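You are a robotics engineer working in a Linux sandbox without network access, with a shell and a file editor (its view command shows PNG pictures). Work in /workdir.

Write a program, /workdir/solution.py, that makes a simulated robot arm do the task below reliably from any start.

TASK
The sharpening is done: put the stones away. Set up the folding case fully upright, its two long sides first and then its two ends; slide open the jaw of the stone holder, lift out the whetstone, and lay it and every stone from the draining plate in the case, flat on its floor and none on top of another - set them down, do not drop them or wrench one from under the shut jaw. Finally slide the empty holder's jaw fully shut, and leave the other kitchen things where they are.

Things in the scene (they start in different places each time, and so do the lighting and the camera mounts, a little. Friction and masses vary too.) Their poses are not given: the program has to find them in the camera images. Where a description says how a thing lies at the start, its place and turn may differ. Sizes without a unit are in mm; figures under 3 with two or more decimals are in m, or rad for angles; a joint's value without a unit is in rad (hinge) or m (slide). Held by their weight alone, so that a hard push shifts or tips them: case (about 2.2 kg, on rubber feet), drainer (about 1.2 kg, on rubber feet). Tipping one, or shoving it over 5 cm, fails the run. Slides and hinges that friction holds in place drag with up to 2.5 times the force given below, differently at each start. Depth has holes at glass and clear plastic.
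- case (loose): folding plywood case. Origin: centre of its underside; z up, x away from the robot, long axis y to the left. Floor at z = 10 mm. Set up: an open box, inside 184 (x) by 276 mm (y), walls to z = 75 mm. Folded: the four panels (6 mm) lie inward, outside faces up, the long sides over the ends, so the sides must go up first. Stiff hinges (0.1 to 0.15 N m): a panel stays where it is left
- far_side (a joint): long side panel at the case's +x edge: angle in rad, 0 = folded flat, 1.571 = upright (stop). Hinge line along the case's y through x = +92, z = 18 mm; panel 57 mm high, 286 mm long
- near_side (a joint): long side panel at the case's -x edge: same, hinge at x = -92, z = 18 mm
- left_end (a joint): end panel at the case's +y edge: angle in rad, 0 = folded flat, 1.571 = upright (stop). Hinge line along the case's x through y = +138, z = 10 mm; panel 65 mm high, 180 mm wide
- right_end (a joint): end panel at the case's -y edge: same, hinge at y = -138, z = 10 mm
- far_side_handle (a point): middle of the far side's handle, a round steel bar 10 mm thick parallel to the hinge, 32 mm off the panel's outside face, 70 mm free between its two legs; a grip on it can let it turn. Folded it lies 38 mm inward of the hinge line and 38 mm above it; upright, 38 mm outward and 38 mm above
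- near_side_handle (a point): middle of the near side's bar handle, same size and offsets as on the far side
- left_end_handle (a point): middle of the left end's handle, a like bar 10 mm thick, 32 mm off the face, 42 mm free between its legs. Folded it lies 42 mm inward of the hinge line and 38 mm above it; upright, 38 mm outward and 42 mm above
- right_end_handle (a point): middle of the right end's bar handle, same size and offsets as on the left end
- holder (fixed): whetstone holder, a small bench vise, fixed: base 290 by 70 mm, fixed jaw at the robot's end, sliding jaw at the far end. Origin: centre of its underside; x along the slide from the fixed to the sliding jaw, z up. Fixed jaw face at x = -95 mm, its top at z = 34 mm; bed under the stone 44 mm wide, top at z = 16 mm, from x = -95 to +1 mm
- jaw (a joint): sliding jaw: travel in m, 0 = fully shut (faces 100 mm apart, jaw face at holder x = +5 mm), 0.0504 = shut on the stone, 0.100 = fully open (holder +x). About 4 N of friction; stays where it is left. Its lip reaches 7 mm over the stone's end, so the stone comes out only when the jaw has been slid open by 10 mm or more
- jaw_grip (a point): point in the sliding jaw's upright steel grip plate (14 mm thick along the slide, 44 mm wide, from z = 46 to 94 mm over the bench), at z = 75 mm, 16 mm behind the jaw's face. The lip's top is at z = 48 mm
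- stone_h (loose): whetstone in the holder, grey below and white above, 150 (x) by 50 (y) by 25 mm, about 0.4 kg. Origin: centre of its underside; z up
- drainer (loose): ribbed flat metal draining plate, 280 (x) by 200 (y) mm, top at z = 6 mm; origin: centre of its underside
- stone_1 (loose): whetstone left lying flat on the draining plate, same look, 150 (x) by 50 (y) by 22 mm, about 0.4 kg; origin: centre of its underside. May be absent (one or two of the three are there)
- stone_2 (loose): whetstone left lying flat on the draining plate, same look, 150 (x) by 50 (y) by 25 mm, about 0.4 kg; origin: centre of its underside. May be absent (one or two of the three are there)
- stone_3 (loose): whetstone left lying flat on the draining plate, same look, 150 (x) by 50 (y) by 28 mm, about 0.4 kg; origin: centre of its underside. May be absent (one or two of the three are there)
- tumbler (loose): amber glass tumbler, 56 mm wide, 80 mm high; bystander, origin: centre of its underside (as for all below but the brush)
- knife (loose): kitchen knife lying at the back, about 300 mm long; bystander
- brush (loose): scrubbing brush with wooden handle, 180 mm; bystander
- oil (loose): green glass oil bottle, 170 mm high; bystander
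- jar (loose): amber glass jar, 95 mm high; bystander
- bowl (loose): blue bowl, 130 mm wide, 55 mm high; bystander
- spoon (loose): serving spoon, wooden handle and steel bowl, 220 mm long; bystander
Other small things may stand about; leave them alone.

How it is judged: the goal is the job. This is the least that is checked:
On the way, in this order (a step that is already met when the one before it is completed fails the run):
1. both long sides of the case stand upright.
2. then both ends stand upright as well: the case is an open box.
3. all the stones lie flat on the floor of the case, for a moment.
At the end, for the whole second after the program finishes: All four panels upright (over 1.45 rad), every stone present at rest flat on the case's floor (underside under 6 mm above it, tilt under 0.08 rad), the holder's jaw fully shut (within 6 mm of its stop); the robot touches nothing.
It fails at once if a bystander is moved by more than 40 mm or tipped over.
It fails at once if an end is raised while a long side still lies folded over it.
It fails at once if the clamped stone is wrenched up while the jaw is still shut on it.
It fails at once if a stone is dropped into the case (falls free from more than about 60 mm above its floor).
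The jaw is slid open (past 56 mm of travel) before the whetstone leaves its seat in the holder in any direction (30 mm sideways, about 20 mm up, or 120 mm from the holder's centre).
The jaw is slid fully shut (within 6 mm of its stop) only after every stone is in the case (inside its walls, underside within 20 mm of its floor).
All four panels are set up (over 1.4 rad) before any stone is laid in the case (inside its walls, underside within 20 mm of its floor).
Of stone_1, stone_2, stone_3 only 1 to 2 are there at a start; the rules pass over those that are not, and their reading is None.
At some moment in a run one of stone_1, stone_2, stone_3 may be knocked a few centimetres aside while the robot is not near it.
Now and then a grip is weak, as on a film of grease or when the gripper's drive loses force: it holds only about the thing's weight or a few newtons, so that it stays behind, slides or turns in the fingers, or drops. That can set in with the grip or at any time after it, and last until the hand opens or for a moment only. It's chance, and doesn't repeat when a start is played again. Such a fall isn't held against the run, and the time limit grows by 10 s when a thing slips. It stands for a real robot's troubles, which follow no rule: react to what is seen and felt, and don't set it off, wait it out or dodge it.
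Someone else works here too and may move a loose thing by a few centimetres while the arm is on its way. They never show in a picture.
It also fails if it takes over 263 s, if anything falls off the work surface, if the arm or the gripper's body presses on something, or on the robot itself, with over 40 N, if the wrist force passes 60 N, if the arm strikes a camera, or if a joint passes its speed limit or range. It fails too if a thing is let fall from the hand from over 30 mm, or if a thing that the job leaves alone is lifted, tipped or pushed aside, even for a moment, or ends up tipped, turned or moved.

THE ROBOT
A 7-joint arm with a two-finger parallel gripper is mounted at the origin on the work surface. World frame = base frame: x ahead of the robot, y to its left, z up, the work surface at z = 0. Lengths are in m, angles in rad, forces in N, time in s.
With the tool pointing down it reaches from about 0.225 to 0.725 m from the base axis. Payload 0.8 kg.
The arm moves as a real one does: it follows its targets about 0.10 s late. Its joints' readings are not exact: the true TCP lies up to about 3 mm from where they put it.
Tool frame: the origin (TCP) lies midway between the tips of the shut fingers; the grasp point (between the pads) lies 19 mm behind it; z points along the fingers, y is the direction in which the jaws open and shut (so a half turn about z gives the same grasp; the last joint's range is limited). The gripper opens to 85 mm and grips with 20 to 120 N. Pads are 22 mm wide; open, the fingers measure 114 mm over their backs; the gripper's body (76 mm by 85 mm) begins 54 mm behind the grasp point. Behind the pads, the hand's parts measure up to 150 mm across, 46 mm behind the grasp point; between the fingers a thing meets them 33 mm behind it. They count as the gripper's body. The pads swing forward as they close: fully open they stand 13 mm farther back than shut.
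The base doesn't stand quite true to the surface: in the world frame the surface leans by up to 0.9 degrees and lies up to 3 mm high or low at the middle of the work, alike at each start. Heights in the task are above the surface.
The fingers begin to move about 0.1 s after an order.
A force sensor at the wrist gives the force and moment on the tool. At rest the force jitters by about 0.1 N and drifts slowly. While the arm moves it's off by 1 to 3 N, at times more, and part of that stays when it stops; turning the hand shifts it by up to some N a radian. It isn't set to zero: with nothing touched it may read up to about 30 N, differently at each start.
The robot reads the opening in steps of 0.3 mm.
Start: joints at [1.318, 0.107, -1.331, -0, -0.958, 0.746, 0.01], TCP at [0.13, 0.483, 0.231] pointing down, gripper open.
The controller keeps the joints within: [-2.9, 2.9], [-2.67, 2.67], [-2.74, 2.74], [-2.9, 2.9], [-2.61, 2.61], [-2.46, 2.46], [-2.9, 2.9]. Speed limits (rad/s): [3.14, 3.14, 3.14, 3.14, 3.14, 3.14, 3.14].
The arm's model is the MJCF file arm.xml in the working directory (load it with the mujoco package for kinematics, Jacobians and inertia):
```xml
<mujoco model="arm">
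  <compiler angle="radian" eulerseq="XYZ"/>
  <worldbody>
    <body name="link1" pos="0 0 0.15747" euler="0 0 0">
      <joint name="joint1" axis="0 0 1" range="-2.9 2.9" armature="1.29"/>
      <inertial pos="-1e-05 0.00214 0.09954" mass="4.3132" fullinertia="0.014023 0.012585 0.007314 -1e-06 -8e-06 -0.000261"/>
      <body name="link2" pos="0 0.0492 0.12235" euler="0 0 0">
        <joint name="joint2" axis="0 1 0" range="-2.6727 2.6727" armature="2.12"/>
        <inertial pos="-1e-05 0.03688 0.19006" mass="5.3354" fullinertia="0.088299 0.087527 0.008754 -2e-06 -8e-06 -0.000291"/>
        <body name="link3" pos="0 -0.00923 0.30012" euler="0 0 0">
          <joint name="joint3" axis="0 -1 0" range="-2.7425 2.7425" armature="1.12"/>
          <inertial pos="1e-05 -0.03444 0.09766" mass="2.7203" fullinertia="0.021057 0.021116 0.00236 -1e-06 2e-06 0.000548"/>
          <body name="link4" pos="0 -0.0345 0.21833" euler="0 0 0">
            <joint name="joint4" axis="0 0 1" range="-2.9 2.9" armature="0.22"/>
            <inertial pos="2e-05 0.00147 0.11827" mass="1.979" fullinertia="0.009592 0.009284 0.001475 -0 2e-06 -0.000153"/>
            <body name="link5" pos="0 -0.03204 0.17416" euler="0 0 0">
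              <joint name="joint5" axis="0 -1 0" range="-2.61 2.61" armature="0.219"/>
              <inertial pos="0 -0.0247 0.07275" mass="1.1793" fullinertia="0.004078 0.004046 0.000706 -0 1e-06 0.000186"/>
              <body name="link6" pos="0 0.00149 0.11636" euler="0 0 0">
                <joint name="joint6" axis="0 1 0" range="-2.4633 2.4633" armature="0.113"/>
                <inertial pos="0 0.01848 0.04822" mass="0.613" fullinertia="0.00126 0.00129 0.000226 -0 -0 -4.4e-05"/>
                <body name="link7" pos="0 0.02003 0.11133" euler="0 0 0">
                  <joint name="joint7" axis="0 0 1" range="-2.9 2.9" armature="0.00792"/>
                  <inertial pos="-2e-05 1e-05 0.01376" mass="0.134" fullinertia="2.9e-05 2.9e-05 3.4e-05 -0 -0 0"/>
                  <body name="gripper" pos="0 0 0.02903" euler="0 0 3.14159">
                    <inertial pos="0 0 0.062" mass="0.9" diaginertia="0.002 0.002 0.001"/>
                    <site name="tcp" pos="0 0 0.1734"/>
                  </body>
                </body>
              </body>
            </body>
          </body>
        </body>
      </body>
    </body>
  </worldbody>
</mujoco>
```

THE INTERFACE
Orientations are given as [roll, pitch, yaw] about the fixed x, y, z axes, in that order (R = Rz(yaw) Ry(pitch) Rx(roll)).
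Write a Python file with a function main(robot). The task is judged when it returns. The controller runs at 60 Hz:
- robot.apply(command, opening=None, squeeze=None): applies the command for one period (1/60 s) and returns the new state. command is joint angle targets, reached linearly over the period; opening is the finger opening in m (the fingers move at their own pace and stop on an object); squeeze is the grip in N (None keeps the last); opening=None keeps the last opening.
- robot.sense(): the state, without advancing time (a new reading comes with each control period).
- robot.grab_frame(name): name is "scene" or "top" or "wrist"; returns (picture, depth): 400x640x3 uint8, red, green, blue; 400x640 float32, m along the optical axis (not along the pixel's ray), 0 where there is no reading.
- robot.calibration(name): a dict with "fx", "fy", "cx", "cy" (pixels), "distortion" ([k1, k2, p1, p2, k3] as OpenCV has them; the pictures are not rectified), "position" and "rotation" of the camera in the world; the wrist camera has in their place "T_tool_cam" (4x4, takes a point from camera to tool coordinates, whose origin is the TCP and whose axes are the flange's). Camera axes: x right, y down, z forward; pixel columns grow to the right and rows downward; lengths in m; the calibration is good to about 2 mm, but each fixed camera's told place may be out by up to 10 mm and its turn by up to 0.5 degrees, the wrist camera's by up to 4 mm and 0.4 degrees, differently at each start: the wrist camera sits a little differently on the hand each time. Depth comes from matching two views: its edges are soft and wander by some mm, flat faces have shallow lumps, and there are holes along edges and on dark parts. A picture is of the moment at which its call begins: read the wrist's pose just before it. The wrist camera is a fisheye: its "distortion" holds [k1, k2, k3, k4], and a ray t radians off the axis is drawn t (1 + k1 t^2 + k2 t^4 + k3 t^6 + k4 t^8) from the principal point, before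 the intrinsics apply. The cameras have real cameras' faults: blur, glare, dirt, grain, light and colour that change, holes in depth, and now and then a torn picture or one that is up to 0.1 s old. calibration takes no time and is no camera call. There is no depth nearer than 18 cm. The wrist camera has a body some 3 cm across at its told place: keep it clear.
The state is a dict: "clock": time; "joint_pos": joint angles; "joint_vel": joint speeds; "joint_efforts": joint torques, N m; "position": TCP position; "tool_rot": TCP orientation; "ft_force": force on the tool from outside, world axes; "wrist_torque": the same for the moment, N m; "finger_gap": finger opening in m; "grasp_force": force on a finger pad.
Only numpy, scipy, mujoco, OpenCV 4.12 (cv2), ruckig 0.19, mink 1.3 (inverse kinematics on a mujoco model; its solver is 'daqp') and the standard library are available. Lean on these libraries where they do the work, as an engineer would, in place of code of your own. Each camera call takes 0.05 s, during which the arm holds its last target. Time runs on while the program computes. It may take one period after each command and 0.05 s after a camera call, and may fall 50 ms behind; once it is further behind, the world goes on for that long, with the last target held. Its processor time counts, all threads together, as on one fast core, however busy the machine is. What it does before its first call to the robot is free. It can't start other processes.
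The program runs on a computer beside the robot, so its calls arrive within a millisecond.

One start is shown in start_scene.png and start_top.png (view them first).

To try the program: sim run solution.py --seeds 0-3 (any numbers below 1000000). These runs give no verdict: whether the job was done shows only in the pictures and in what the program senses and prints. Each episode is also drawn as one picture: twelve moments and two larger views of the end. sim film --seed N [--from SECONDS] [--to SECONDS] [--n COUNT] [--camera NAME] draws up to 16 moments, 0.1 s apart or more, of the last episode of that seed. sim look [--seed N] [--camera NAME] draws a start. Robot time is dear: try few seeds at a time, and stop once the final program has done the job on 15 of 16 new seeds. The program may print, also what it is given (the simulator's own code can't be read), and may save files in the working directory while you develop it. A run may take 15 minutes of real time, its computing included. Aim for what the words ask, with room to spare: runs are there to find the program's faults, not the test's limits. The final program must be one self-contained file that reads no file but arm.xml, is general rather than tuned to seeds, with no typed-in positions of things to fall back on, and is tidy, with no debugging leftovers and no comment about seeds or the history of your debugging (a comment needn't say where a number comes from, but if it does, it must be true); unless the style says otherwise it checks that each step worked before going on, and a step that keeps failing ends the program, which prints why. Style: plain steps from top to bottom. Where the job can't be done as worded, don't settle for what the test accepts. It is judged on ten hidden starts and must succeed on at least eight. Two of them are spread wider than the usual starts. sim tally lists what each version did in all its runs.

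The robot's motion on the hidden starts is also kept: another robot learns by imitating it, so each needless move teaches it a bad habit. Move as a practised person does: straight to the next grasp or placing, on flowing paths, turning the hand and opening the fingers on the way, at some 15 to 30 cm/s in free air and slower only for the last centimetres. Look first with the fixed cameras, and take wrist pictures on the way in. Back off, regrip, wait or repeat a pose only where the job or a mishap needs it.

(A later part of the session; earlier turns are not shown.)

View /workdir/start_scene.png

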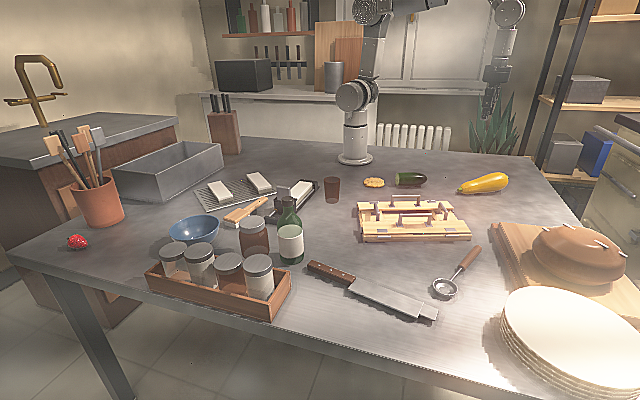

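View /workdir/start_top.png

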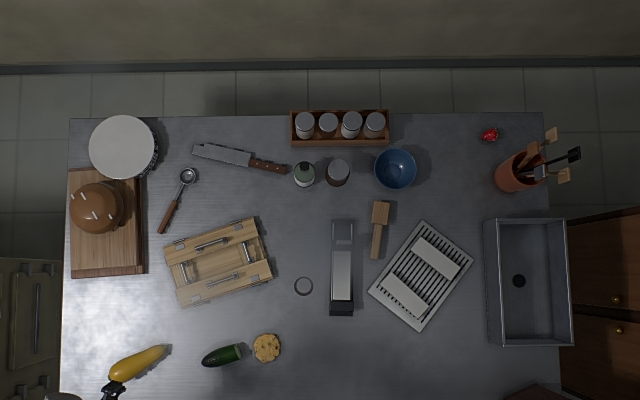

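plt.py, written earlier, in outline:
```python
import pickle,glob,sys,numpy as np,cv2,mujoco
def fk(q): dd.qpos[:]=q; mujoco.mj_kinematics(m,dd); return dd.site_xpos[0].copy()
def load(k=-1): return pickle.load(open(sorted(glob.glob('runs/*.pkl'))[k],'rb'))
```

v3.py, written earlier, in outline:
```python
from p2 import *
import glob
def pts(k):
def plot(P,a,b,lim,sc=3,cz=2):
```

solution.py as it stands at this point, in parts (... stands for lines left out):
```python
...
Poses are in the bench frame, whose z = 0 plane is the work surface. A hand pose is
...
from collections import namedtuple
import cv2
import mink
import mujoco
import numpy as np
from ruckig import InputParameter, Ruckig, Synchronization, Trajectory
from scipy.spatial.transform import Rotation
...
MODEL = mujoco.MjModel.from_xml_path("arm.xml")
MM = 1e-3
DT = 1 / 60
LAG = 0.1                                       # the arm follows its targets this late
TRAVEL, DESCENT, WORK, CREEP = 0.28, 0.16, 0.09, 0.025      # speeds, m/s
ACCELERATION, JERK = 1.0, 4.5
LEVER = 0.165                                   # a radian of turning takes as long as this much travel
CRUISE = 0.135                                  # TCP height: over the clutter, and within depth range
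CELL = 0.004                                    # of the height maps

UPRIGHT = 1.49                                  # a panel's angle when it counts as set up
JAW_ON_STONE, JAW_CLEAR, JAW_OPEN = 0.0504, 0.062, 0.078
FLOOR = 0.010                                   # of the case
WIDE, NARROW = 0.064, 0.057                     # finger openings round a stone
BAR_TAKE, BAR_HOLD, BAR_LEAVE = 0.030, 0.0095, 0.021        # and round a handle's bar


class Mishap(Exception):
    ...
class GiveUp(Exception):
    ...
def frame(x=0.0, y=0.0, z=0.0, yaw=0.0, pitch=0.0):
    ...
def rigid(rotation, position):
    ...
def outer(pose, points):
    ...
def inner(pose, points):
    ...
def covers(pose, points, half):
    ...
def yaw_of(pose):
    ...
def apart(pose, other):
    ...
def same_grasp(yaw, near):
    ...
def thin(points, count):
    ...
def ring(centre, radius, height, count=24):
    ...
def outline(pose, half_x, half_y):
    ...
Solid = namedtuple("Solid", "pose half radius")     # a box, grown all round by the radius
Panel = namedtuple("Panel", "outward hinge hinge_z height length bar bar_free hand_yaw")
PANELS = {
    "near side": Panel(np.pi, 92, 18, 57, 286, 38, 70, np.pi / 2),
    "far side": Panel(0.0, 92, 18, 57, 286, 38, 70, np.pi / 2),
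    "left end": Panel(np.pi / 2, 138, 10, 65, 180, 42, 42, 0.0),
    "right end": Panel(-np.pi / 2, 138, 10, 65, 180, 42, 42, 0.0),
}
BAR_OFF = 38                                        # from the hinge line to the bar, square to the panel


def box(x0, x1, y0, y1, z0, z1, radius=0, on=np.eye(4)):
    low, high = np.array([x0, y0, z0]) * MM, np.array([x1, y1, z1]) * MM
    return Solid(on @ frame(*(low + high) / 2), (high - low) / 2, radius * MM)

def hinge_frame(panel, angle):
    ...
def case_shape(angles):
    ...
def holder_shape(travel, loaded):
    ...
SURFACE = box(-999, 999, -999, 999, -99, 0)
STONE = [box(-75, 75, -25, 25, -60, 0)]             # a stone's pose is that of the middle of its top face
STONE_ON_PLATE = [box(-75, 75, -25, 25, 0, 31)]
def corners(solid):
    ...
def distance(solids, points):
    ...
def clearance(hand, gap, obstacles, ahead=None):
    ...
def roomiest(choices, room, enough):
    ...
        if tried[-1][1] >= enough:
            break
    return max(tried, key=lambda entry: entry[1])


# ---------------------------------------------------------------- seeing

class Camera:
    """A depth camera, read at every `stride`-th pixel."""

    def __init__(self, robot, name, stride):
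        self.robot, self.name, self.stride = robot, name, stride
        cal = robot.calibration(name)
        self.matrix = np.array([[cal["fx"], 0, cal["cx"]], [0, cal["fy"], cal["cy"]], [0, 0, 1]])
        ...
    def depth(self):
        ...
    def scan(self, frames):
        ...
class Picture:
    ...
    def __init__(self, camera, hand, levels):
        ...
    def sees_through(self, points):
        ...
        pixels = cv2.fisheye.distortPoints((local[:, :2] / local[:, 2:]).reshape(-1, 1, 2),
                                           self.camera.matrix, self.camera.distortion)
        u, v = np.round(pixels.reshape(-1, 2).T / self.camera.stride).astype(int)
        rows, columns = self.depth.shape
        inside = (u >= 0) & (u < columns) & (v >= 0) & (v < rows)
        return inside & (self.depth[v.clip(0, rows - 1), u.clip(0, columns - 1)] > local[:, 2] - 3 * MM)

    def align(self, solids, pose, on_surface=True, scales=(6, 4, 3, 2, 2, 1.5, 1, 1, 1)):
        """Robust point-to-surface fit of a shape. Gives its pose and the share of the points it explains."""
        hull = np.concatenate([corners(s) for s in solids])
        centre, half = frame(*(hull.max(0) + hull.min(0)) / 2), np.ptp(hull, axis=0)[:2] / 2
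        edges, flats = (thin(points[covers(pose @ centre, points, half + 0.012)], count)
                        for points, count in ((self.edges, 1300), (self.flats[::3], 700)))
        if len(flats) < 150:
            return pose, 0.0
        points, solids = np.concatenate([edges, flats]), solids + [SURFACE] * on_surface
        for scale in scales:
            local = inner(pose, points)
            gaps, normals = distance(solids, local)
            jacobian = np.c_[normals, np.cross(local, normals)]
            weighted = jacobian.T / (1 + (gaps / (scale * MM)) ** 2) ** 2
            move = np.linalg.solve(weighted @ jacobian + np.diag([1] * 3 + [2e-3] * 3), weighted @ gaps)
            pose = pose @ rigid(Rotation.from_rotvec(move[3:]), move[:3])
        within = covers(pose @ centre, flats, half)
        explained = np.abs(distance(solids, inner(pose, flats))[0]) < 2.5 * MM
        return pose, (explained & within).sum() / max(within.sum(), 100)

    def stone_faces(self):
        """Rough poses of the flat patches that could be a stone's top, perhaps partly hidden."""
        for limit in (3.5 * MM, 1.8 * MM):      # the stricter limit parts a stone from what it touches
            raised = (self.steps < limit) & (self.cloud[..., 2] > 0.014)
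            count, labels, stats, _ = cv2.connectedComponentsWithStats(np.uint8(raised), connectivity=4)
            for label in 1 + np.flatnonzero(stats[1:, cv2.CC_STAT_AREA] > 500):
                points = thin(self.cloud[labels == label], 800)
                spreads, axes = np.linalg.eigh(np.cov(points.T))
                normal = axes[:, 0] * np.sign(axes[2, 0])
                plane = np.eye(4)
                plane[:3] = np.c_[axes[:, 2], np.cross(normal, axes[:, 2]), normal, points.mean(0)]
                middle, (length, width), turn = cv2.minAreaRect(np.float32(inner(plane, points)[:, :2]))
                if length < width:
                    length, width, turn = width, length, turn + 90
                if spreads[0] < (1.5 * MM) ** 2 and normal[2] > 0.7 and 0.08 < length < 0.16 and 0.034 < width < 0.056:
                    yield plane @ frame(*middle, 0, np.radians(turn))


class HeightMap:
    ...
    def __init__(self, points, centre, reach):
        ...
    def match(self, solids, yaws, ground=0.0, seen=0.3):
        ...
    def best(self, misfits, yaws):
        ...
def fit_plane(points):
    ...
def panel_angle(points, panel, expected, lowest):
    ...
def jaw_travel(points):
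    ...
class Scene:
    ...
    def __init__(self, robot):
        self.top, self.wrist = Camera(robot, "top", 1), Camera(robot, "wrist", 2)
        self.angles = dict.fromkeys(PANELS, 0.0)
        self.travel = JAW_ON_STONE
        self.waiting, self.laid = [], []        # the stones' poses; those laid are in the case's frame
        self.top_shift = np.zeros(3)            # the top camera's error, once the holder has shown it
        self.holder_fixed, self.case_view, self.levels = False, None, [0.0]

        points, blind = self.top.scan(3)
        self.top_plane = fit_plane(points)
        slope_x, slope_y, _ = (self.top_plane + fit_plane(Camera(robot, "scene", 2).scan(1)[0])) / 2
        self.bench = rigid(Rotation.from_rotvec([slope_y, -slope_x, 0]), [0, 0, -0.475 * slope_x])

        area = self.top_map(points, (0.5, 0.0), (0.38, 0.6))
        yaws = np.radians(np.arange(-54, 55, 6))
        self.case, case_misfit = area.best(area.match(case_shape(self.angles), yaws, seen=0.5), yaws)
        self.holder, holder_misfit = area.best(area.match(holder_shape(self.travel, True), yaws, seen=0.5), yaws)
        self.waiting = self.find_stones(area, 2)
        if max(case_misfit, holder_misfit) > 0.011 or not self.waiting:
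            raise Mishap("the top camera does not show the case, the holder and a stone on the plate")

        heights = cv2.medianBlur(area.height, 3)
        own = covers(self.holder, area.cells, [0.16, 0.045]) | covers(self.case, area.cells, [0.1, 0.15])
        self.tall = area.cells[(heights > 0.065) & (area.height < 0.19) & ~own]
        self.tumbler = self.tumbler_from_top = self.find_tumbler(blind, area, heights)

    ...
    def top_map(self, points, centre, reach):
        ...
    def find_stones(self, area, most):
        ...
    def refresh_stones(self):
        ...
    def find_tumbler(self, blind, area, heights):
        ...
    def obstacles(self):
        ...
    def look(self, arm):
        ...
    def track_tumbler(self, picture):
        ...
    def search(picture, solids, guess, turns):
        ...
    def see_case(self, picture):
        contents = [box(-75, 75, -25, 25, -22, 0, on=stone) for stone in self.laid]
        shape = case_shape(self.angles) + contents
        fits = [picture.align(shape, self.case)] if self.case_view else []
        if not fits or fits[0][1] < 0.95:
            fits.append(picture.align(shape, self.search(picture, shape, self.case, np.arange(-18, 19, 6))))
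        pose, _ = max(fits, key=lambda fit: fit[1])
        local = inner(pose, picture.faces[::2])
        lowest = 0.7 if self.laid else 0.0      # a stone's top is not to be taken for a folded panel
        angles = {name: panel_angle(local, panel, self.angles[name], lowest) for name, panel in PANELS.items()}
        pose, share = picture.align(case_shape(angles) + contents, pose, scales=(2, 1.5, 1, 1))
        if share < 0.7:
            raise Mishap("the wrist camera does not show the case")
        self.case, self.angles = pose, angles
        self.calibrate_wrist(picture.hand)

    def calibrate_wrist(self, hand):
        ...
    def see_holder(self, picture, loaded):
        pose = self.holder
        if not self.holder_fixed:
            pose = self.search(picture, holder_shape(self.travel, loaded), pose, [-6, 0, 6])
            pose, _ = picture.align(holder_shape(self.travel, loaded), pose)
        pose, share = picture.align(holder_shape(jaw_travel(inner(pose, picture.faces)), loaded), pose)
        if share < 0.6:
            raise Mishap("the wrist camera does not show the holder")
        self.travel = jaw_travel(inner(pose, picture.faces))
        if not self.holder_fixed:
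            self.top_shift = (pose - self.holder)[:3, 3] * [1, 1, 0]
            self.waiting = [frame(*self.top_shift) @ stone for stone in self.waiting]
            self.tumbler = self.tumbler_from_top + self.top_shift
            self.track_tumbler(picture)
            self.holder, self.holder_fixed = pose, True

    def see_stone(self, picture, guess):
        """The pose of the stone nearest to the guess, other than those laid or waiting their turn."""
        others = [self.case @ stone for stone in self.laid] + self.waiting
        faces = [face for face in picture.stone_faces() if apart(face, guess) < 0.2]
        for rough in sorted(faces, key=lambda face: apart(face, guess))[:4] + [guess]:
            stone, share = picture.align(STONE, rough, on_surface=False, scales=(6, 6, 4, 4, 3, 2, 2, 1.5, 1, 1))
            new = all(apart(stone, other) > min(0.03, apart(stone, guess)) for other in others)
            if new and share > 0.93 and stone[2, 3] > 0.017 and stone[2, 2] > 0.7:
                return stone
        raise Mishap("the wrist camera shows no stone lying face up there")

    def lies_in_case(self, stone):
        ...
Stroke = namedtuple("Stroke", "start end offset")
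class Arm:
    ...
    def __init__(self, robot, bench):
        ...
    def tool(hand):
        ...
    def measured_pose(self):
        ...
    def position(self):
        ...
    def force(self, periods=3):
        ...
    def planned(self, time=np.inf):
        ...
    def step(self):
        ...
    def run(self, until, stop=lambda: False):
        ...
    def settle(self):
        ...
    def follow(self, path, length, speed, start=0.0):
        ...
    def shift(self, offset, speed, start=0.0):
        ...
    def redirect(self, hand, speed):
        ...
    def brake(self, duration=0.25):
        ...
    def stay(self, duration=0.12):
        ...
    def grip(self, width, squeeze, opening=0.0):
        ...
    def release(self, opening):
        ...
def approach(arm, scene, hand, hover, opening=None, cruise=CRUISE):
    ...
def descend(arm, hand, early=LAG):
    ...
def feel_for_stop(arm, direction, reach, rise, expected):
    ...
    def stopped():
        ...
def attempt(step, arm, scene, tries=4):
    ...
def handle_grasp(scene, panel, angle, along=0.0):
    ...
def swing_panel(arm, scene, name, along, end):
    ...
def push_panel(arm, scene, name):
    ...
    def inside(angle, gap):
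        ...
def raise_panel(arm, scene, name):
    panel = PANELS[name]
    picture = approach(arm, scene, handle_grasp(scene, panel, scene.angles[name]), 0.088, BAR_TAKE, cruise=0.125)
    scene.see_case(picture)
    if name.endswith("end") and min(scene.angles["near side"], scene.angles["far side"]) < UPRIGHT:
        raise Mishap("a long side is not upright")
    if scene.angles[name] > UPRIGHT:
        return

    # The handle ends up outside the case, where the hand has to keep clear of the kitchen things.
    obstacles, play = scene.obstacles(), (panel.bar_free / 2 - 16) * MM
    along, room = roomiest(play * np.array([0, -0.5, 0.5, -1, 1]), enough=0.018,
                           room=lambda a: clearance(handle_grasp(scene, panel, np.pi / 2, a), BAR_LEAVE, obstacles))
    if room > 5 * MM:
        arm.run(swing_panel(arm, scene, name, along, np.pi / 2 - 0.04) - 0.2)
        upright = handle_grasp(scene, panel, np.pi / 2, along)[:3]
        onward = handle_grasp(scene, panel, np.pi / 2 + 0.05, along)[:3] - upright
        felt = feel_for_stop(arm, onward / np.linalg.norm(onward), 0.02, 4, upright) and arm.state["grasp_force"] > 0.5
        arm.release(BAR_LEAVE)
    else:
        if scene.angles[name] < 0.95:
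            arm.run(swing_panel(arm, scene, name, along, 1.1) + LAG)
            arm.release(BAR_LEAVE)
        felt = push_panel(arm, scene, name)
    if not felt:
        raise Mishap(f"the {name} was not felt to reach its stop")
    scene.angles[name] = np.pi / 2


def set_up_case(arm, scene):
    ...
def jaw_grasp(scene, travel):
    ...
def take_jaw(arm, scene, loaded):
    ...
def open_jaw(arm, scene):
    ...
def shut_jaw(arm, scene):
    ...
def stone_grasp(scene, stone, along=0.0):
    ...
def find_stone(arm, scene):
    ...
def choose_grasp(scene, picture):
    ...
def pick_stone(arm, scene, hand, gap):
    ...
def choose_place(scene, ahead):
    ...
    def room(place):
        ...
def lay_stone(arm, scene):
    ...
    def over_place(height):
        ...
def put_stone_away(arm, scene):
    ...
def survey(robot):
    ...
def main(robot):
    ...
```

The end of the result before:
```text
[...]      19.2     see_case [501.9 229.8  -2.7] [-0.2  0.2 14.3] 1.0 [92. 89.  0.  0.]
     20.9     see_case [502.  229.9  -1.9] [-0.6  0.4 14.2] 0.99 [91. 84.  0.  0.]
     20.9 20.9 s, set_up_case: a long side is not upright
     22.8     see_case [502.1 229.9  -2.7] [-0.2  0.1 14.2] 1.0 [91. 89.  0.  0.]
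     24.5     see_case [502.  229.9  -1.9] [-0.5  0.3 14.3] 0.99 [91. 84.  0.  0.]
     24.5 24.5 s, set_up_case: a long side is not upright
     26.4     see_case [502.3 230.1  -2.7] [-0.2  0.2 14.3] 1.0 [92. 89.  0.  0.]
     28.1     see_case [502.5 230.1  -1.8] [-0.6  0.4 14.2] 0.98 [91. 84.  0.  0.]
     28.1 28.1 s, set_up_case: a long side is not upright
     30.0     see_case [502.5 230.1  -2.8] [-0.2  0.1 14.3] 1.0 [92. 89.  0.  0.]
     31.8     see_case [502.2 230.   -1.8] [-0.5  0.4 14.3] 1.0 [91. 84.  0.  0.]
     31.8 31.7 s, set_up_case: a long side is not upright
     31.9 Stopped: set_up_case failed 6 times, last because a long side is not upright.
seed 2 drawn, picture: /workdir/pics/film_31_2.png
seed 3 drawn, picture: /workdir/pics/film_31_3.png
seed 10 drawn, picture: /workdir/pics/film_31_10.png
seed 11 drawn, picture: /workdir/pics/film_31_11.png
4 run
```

```bash
cd /workdir; cat > rp.py <<'E'
import sys,time; from plt import *; import solution as S
from v3 import plot as cplot
np.set_printoptions(precision=3,suppress=True,linewidth=200)
def runs(n):
    return [pickle.load(open(f,'rb')) for f in sorted(glob.glob('runs/*.pkl'))[-n:]]
class R:
    def __init__(s,d): s.d=d; s.q={n:[f for f in d['frames'] if f[0]==n] for n in ('top','scene','wrist')}
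    def calibration(s,n): return s.d['cal'][n]
    def grab_frame(s,n): return s.q[n].pop(0)[2]
def pic(sc,f):
    st=f[1]; sc.wrist.depth=lambda:f[2][1][::2,::2].copy()
    return S.Picture(sc.wrist,np.linalg.inv(sc.bench)@S.rigid(S.Rotation.from_euler('xyz',st['tool_rot']),st['position']),sc.levels)
if __name__=='__main__':
  for k,d in enumerate(runs(4)): print(k,d['log'][-1][3]['clock'])
  ims=[]
  for d in runs(4):
    if d['log'][-1][3]['clock']>59: plot(d,34,42,'pics/b.png')
    if d['log'][-1][3]['clock']<31:
        r=R(d); sc=S.Scene(r); W=r.q['wrist']
        for i,f in enumerate(W[:5]):
            if i==1: sc.angles['near side']=np.pi/2
            if i>=2: sc.angles['far side']=np.pi/2
            p=pic(sc,f); sc.see_case(p); print(f[1]['position'],sc.angles)
            if i>=2:
                for Q in (p.faces,p.edges):
                    L=S.inner(sc.case,Q); ims.append(cplot(L[abs(L[:,1])<.129],0,2,(-140,140,-5,85),3))
  cv2.imwrite('pics/a.png',np.vstack([np.hstack(ims[k:k+2]) for k in (0,2,4)]))
E
python rp.py
```

View /workdir/pics/a.png

View /workdir/pics/b.png

```text
0 29.7583
1 31.9
2 55.0
3 59.0417
[0.484 0.232 0.208] {'near side': 0.015, 'far side': 0.015, 'left end': 0.135, 'right end': 0.0}
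[0.603 0.238 0.119] {'near side': 1.575, 'far side': 0.03, 'left end': 0.015, 'right end': 0.015}
[0.54  0.329 0.125] {'near side': 1.575, 'far side': 1.47, 'left end': 0.015, 'right end': 0.015}
[0.677 0.247 0.121] {'near side': 1.575, 'far side': 1.575, 'left end': 0.015, 'right end': 0.015}
[0.541 0.329 0.122] {'near side': 1.575, 'far side': 1.47, 'left end': 0.015, 'right end': 0.015}
```

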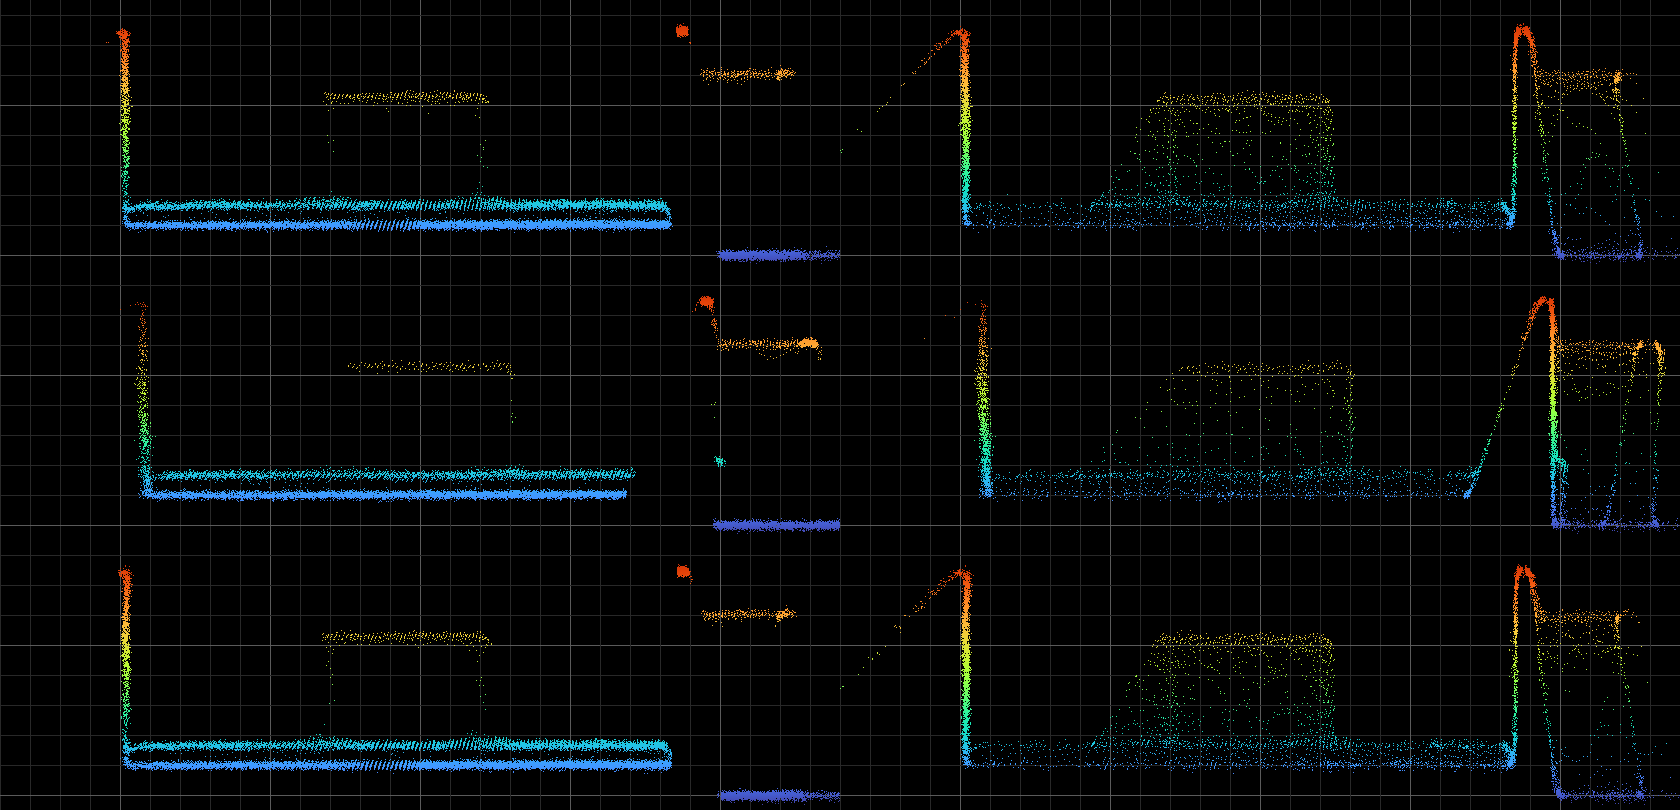

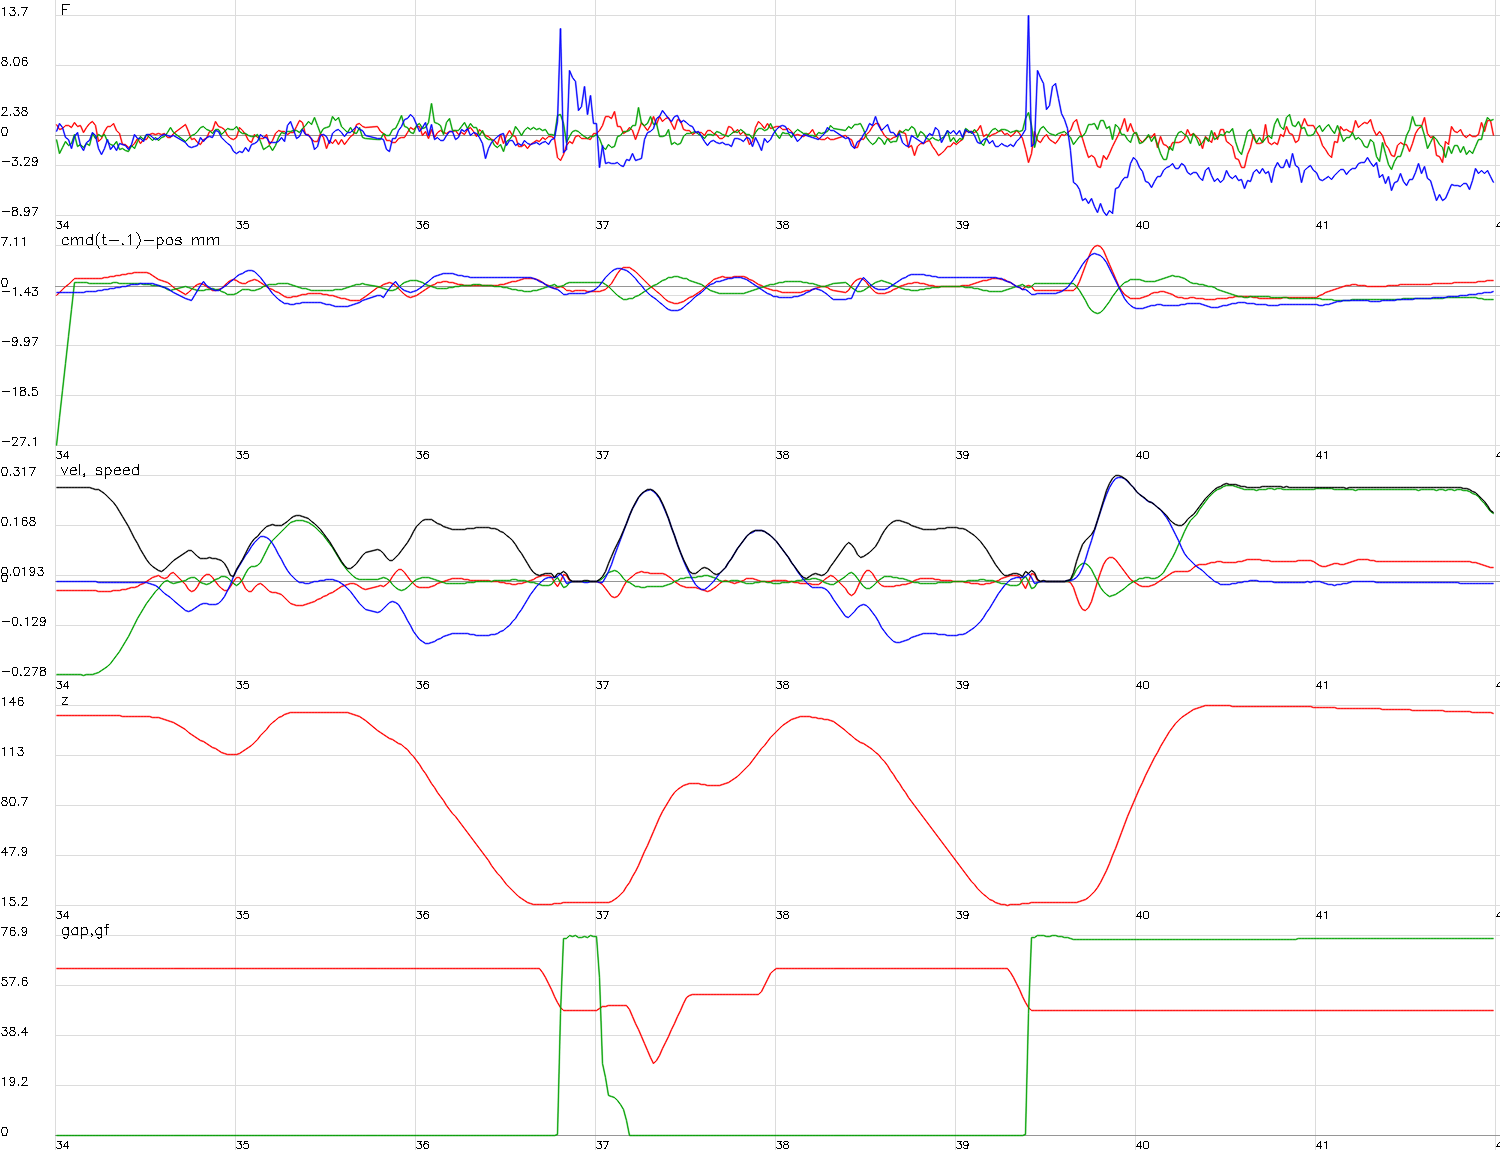

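```bash
cd /workdir; cat > ed.py <<'E'
s=open('solution.py').read()
def rep(a,b):
    global s
    assert s.count(a)==1,(s.count(a),a); s=s.replace(a,b)
def between(a,b,new):
    global s
    i=s.index(a); j=s.index(b,i); s=s[:i]+new+s[j:]
def save(): open('solution.py','w').write(s)
E
python - <<'E'
from ed import *
rep("""            weighted = jacobian.T / (1 + (gaps / (scale * MM)) ** 2) ** 2
""","""            sight = inner(pose, self.pose[:3, 3]) - local
            facing = (normals * sight).sum(1) > -0.25 * np.linalg.norm(sight, axis=1)      # not a wall's hidden face
            weighted = jacobian.T * facing / (1 + (gaps / (scale * MM)) ** 2) ** 2
""")
rep("scales=(6, 4, 3, 2, 2, 1.5, 1, 1, 1)","scales=(12, 10, 8, 6, 4, 3, 2, 2, 1.5, 1, 1)")
rep("""        angles = {name: panel_angle(local, panel, self.angles[name], lowest) for name, panel in PANELS.items()}
""","""        angles = dict(self.angles)
        for name, panel in PANELS.items():
            if name in SIDES or min(angles[side] for side in SIDES) > 1.3:      # folded sides hide the ends
                angles[name] = panel_angle(local, panel, angles[name], lowest)
""")
rep("BAR_OFF = 38 ",'SIDES = ("near side", "far side")\nBAR_OFF = 38 ')
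rep("""    if name.endswith("end") and min(scene.angles["near side"], scene.angles["far side"]) < UPRIGHT:""","""    if name not in SIDES and min(scene.angles[side] for side in SIDES) < UPRIGHT:""")
rep("""        self.tall = area""","""        own |= covers(frame(*robot.sense()["position"]), area.cells, 0.16)
        self.tall = area""")
save()
E
cat > rob.py <<'E'
from rp import *
import re
rng=np.random.default_rng(0); N=int(sys.argv[1]); res=[]
for ri,d in enumerate(runs(N)):
    r=R(d); sc=S.Scene(r); W=r.q['wrist']; seen=set()
    for line in d['out']:
        m=re.search(r'see_case \[(.*?)\] \[(.*?)\] (\S+) \[(.*?)\]',line)
        if not m: continue
        pos=np.array(m[1].split(),float)/1000; yaw=np.radians(float(m[2].split()[2])); ang=np.array(m[4].split(),float)
        # the wrist frame nearest in order
        while W:
            f=W.pop(0)
            L=S.inner(S.frame(*pos,yaw),f[1]['position'])
            if abs(L[0])<.14 and abs(L[1])<.125 and not (f[1]['finger_gap']>.055): break
        else: break
        key=(tuple((L[:2]/.03).round()),f[1]['finger_gap']>.04)
        if key in seen: continue
        seen.add(key)
        p=pic(sc,f); out=[]; A=[]; ts=[]
        for k,mag in enumerate([0,.005,.005,.008,.008,.012,.018,.025,.035,.045]):
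            a=rng.uniform(0,6.28); sc.case=S.frame(pos[0]+mag*np.cos(a),pos[1]+mag*np.sin(a),pos[2],yaw+rng.uniform(-1,1)*min(mag*6,.2))
            sc.angles={n:(np.pi/2 if v>75 else np.radians(v) if v>30 else 0) for n,v in zip(S.PANELS,ang)}; sc.case_view=(p.hand,np.zeros(2)); t=time.process_time()
            try: sc.see_case(p); out.append([*sc.case[:2,3]*1000,np.degrees(S.yaw_of(sc.case))]); A.append(np.degrees(list(sc.angles.values())))
            except S.Mishap: out.append([np.nan]*3); A.append([np.nan]*4)
            ts.append(time.process_time()-t)
        out=np.array(out); med=np.nanmedian(out,0); e=np.hypot(*(out-med)[:,:2].T)
        print(ri,'%.1f'%f[1]['clock'],med.round(1),np.nanmedian(A,0).round(),'err',e.round(1),'t %.0f %.0f'%(ts[0]*1e3,ts[-1]*1e3))
E
OMP_NUM_THREADS=1 OPENBLAS_NUM_THREADS=1 python rob.py 4
```

```text
Traceback (most recent call last):
  File "/workdir/rob.py", line 5, in <module>
    r=R(d); sc=S.Scene(r); W=r.q['wrist']; seen=set()
               ~~~~~~~^^^
  File "/workdir/solution.py", line 409, in __init__
    own |= covers(frame(*robot.sense()["position"]), area.cells, 0.16)
                         ^^^^^^^^^^^
AttributeError: 'R' object has no attribute 'sense'
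```

```bash
cd /workdir; sed -i 's/    def calibration(s,n): return s.d\[.cal.\]\[n\]/&\n    def sense(s): return s.d["frames"][0][1]/' rp.py; OMP_NUM_THREADS=1 OPENBLAS_NUM_THREADS=1 python rob.py 4
```

```text
0 2.6 [551.6 230.5   7.3] [1. 1. 0. 0.] err [ 0.1  0.1  0.2  0.   0.   0.1  0.7  0.7 10.7  0.1] t 36 88
0 7.2 [552.3 230.3   7.4] [90.  1.  0.  0.] err [0.3 0.1 0.1 0.  0.  0.1 0.2 0.  1.2 0. ] t 40 90
0 11.5 [546.4 230.4   7.5] [90. 90.  1.  1.] err [0.3 0.1 0.1 0.  0.  0.1 0.1 0.1 1.6 0.1] t 43 95
0 13.4 [551.7 230.    7.5] [90. 90.  1.  1.] err [0.  4.4 0.1 0.  0.  0.  0.  0.  8.  0. ] t 43 63
1 2.4 [483.7 238.4  13.9] [3. 4. 0. 0.] err [0.4 0.2 0.4 0.8 0.4 0.4 0.1 0.3 0.2 0.1] t 73 68
1 6.0 [499.7 229.2  14.4] [66.  5.  0.  0.] err [ 0.2  0.1  0.   0.2  0.3  0.7  0.   7.4  9.4 24.9] t 79 66
1 9.3 [500.5 229.8  14.2] [90.  5.  0.  0.] err [0.1 0.2 0.4 0.  0.  0.2 0.1 0.  0.  0.3] t 63 96
1 13.6 [495.8 229.6  14.2] [90. 90.  0.  0.] err [0.  0.  0.1 0.1 0.2 0.  1.3 0.5 0.1 0. ] t 49 65
1 15.5 [500.4 229.4  14.2] [89. 89.  0.  0.] err [0.  0.  0.  0.1 4.8 0.  0.  5.3 4.1 0. ] t 32 67
2 2.7 [532.9 157.8   9.3] [6. 4. 0. 0.] err [0.1 0.4 0.2 0.5 0.4 0.8 0.2 0.1 0.8 0.1] t 61 66
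2 7.0 [533.8 157.5   9.5] [90.  5.  0.  0.] err [0.  0.  0.  0.  0.  0.  0.1 0.  0.  0. ] t 65 59
2 11.5 [533.2 162.4   9.5] [90. 91.  1.  0.] err [0.1 0.2 0.3 0.  0.  0.1 0.1 2.4 5.6 0. ] t 29 67
2 16.0 [532.5 162.6   9.4] [90. 89. 90.  0.] err [0.2 0.1 0.3 0.3 0.  0.  0.  0.1 0.  0. ] t 31 66
2 26.5 [532.9 162.3   9.4] [90. 91. 90. 90.] err [ 0.1  0.1  0.   0.   0.   0.1  0.   0.4 32.8  0. ] t 30 101
2 35.5 [533.5 162.6   9.2] [90. 88. 90. 90.] err [0. 0. 0. 0. 0. 0. 0. 0. 0. 0.] t 103 110
2 47.7 [533.  162.7   9.3] [18. 89. 90. 90.] err [0.  0.  0.  0.1 0.  0.  0.1 0.1 0.  0. ] t 76 102
3 2.7 [581.4 183.3  15.7] [5. 3. 0. 0.] err [ 0.   0.1  0.2  0.4  0.2  0.3  0.2  0.4 16.8  0.3] t 95 105
3 7.3 [581.8 183.5  15.8] [90.  3.  0.  0.] err [ 0.   0.1  0.3  0.   0.1  0.1  0.2  1.3 11.   0. ] t 103 86
3 11.6 [581.6 183.   15.7] [90. 91.  1.  0.] err [0. 0. 0. 0. 0. 0. 0. 0. 0. 0.] t 45 91
3 16.1 [581.5 183.3  15.6] [90. 90. 90.  0.] err [0.1 0.1 0.1 0.  0.  0.1 0.4 5.3 0.1 0. ] t 37 62
3 29.5 [582.4 183.3  15.6] [90. 88. 90. 90.] err [0.  0.  0.1 0.1 0.  0.  0.  5.  0.1 0. ] t 31 65
3 42.3 [582.5 183.5  15.7] [90. 87. 90. 90.] err [0.2 0.1 0.  0.2 0.2 0.1 0.  0.  0.  0. ] t 64 87
3 51.5 [580.9 183.   15.8] [18. 91. 90. 90.] err [ 0.  0. nan  0. nan nan nan nan  0.  0.] t 58 60
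```

```bash
cd /workdir; python - <<'E'
from ed import *
between("        within = covers(pose @ centre, flats, half)","    def stone_faces",'''        gaps = distance(solids, inner(pose, points))[0]
        within = covers(pose @ centre, flats, half)
        explained = np.abs(gaps[len(edges):]) < 2.5 * MM
        return Fit(pose, (explained & within).sum() / max(within.sum(), 100), np.exp(-(gaps / (1.5 * MM)) ** 2).mean())

''')
rep("            return pose, 0.0\n","            return Fit(pose, 0.0, 0.0)\n")
rep("Robust point-to-surface fit of a shape. Gives its pose and the share of the points it explains.","Robust point-to-surface fit of a shape, starting from a rough pose.")
rep("class Camera:",'''Fit = namedtuple("Fit", "pose share snug")      # share of the flat points explained; how close all points lie


class Camera:''')
between("        fits = [picture.align(shape, self.case)]","        local = inner(pose, picture.faces[::2])",'''        starts = [self.case, self.search(picture, shape, self.case, np.arange(-15, 16, 5))]
        pose = max((picture.align(shape, start) for start in starts), key=lambda fit: fit.snug).pose
''')
rep("pose, share = picture.align(case_shape(angles) + contents, pose, scales=(2, 1.5, 1, 1))","pose, share, _ = picture.align(case_shape(angles) + contents, pose, scales=(6, 4, 2, 1.5, 1, 1))")
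rep("pose, _ = picture.align(holder_shape(self.travel, loaded), pose)","pose = picture.align(holder_shape(self.travel, loaded), pose).pose")
rep("pose, share = picture.align(holder_shape(jaw","pose, share, _ = picture.align(holder_shape(jaw")
rep("stone, share = picture.align(STONE, rough, on_surface=False, scales=(6, 6, 4, 4, 3, 2, 2, 1.5, 1, 1))","stone, share, _ = picture.align(STONE, rough, on_surface=False, scales=(6, 6, 4, 4, 3, 2, 2, 1.5, 1, 1))")
rep("scales=(12, 10, 8, 6, 4, 3, 2, 2, 1.5, 1, 1)","scales=(12, 9, 6, 4, 3, 2, 1.5, 1)")
rep("UPRIGHT = 1.49","UPRIGHT = 1.47")
save()
E
OMP_NUM_THREADS=1 OPENBLAS_NUM_THREADS=1 python rob.py 4
```

```text
0 2.6 [551.7 230.5   7.4] [1. 1. 0. 0.] err [0.1 0.1 0.1 0.1 0.4 0.1 0.1 0.2 0.2 0.1] t 68 65
0 7.2 [552.3 230.3   7.5] [90.  1.  0.  0.] err [0.2 0.  0.  0.  0.  0.  0.  0.  0.  0. ] t 66 66
0 11.5 [546.4 230.3   7.5] [90. 90.  1.  1.] err [0.2 0.1 0.  0.  0.  0.  0.  0.1 0.  0.3] t 68 66
0 13.4 [551.7 230.    7.5] [90. 90.  1.  1.] err [0.  0.  0.1 0.  0.  0.  0.  0.  0.  0. ] t 71 68
1 2.4 [484.3 238.5  14.1] [3. 4. 0. 0.] err [0.2 0.5 0.  0.7 0.1 0.3 0.3 0.5 0.2 0.1] t 59 78
1 6.0 [499.8 229.3  14.4] [66.  4.  0.  0.] err [0.  0.2 0.  0.1 0.1 2.3 0.2 7.1 0.  0.3] t 84 101
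1 9.3 [500.5 229.7  14.2] [90.  4.  0.  0.] err [0.2 0.  0.3 0.2 0.  0.2 0.  0.2 0.1 0.2] t 101 98
1 13.6 [495.8 229.6  14.2] [90. 90.  0.  0.] err [0.  0.  0.  0.1 0.2 0.1 0.1 0.1 0.2 0. ] t 98 72
1 15.5 [500.4 229.4  14.2] [89. 89.  0.  0.] err [0.  0.  0.  0.1 0.1 0.  0.  0.1 0.1 0. ] t 86 85
2 2.7 [532.9 157.8   9.5] [5. 4. 0. 0.] err [0.  0.3 0.2 0.3 0.1 0.2 0.2 0.1 4.5 0.4] t 99 91
2 7.0 [533.8 157.4   9.5] [90.  5.  0.  0.] err [0.  0.  0.  0.1 0.1 0.  0.  0.1 0.1 0. ] t 70 56
2 11.5 [533.2 162.3   9.5] [90. 91.  1.  0.] err [0.  0.  0.4 0.  0.  0.  0.1 0.  0.  0.1] t 60 72
2 16.0 [532.5 162.6   9.4] [90. 89. 90.  0.] err [0.  0.2 0.  0.  0.  0.3 0.  0.3 0.1 0. ] t 84 61
2 26.5 [532.9 162.3   9.4] [90. 91. 90. 90.] err [0.  0.1 0.  0.  0.1 0.  0.2 0.  0.  0. ] t 59 59
2 35.5 [533.7 162.7   9.2] [90. 88. 90. 90.] err [0. 0. 0. 0. 0. 0. 0. 0. 0. 0.] t 57 76
2 47.7 [533.  162.7   9.3] [18. 89. 90. 90.] err [0.1 0.  0.  0.  0.1 0.  0.  0.  0.  0.1] t 69 80
3 2.7 [581.3 183.3  15.7] [5. 3. 0. 0.] err [0.4 0.2 0.2 0.1 0.2 0.2 0.5 0.3 0.  0.1] t 94 70
3 7.3 [581.9 183.6  15.9] [90.  3.  0.  0.] err [0.1 0.1 0.1 0.  0.1 0.2 0.3 0.1 0.  0. ] t 87 95
3 11.6 [581.7 183.   15.7] [90. 91.  1.  0.] err [0.1 0.  0.1 0.1 0.2 0.  0.1 0.  0.  0. ] t 100 97
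3 16.1 [581.5 183.3  15.6] [90. 90. 90.  0.] err [0.2 0.  0.2 0.  0.1 0.  0.1 0.1 0.3 0. ] t 95 96
3 29.5 [582.5 183.4  15.5] [90. 88. 90. 90.] err [0.  0.1 0.  0.  0.  0.  0.  0.  0.  0. ] t 97 87
3 42.3 [583.  183.6  15.7] [90. 87. 90. 90.] err [0.1 0.2 0.1 0.2 0.2 0.  0.  0.  0.1 0.2] t 86 66
3 51.5 [580.9 183.   15.8] [18. 91. 90. 90.] err [ 0.  0.  0.  0. nan  0. nan nan  0. nan] t 64 59
```

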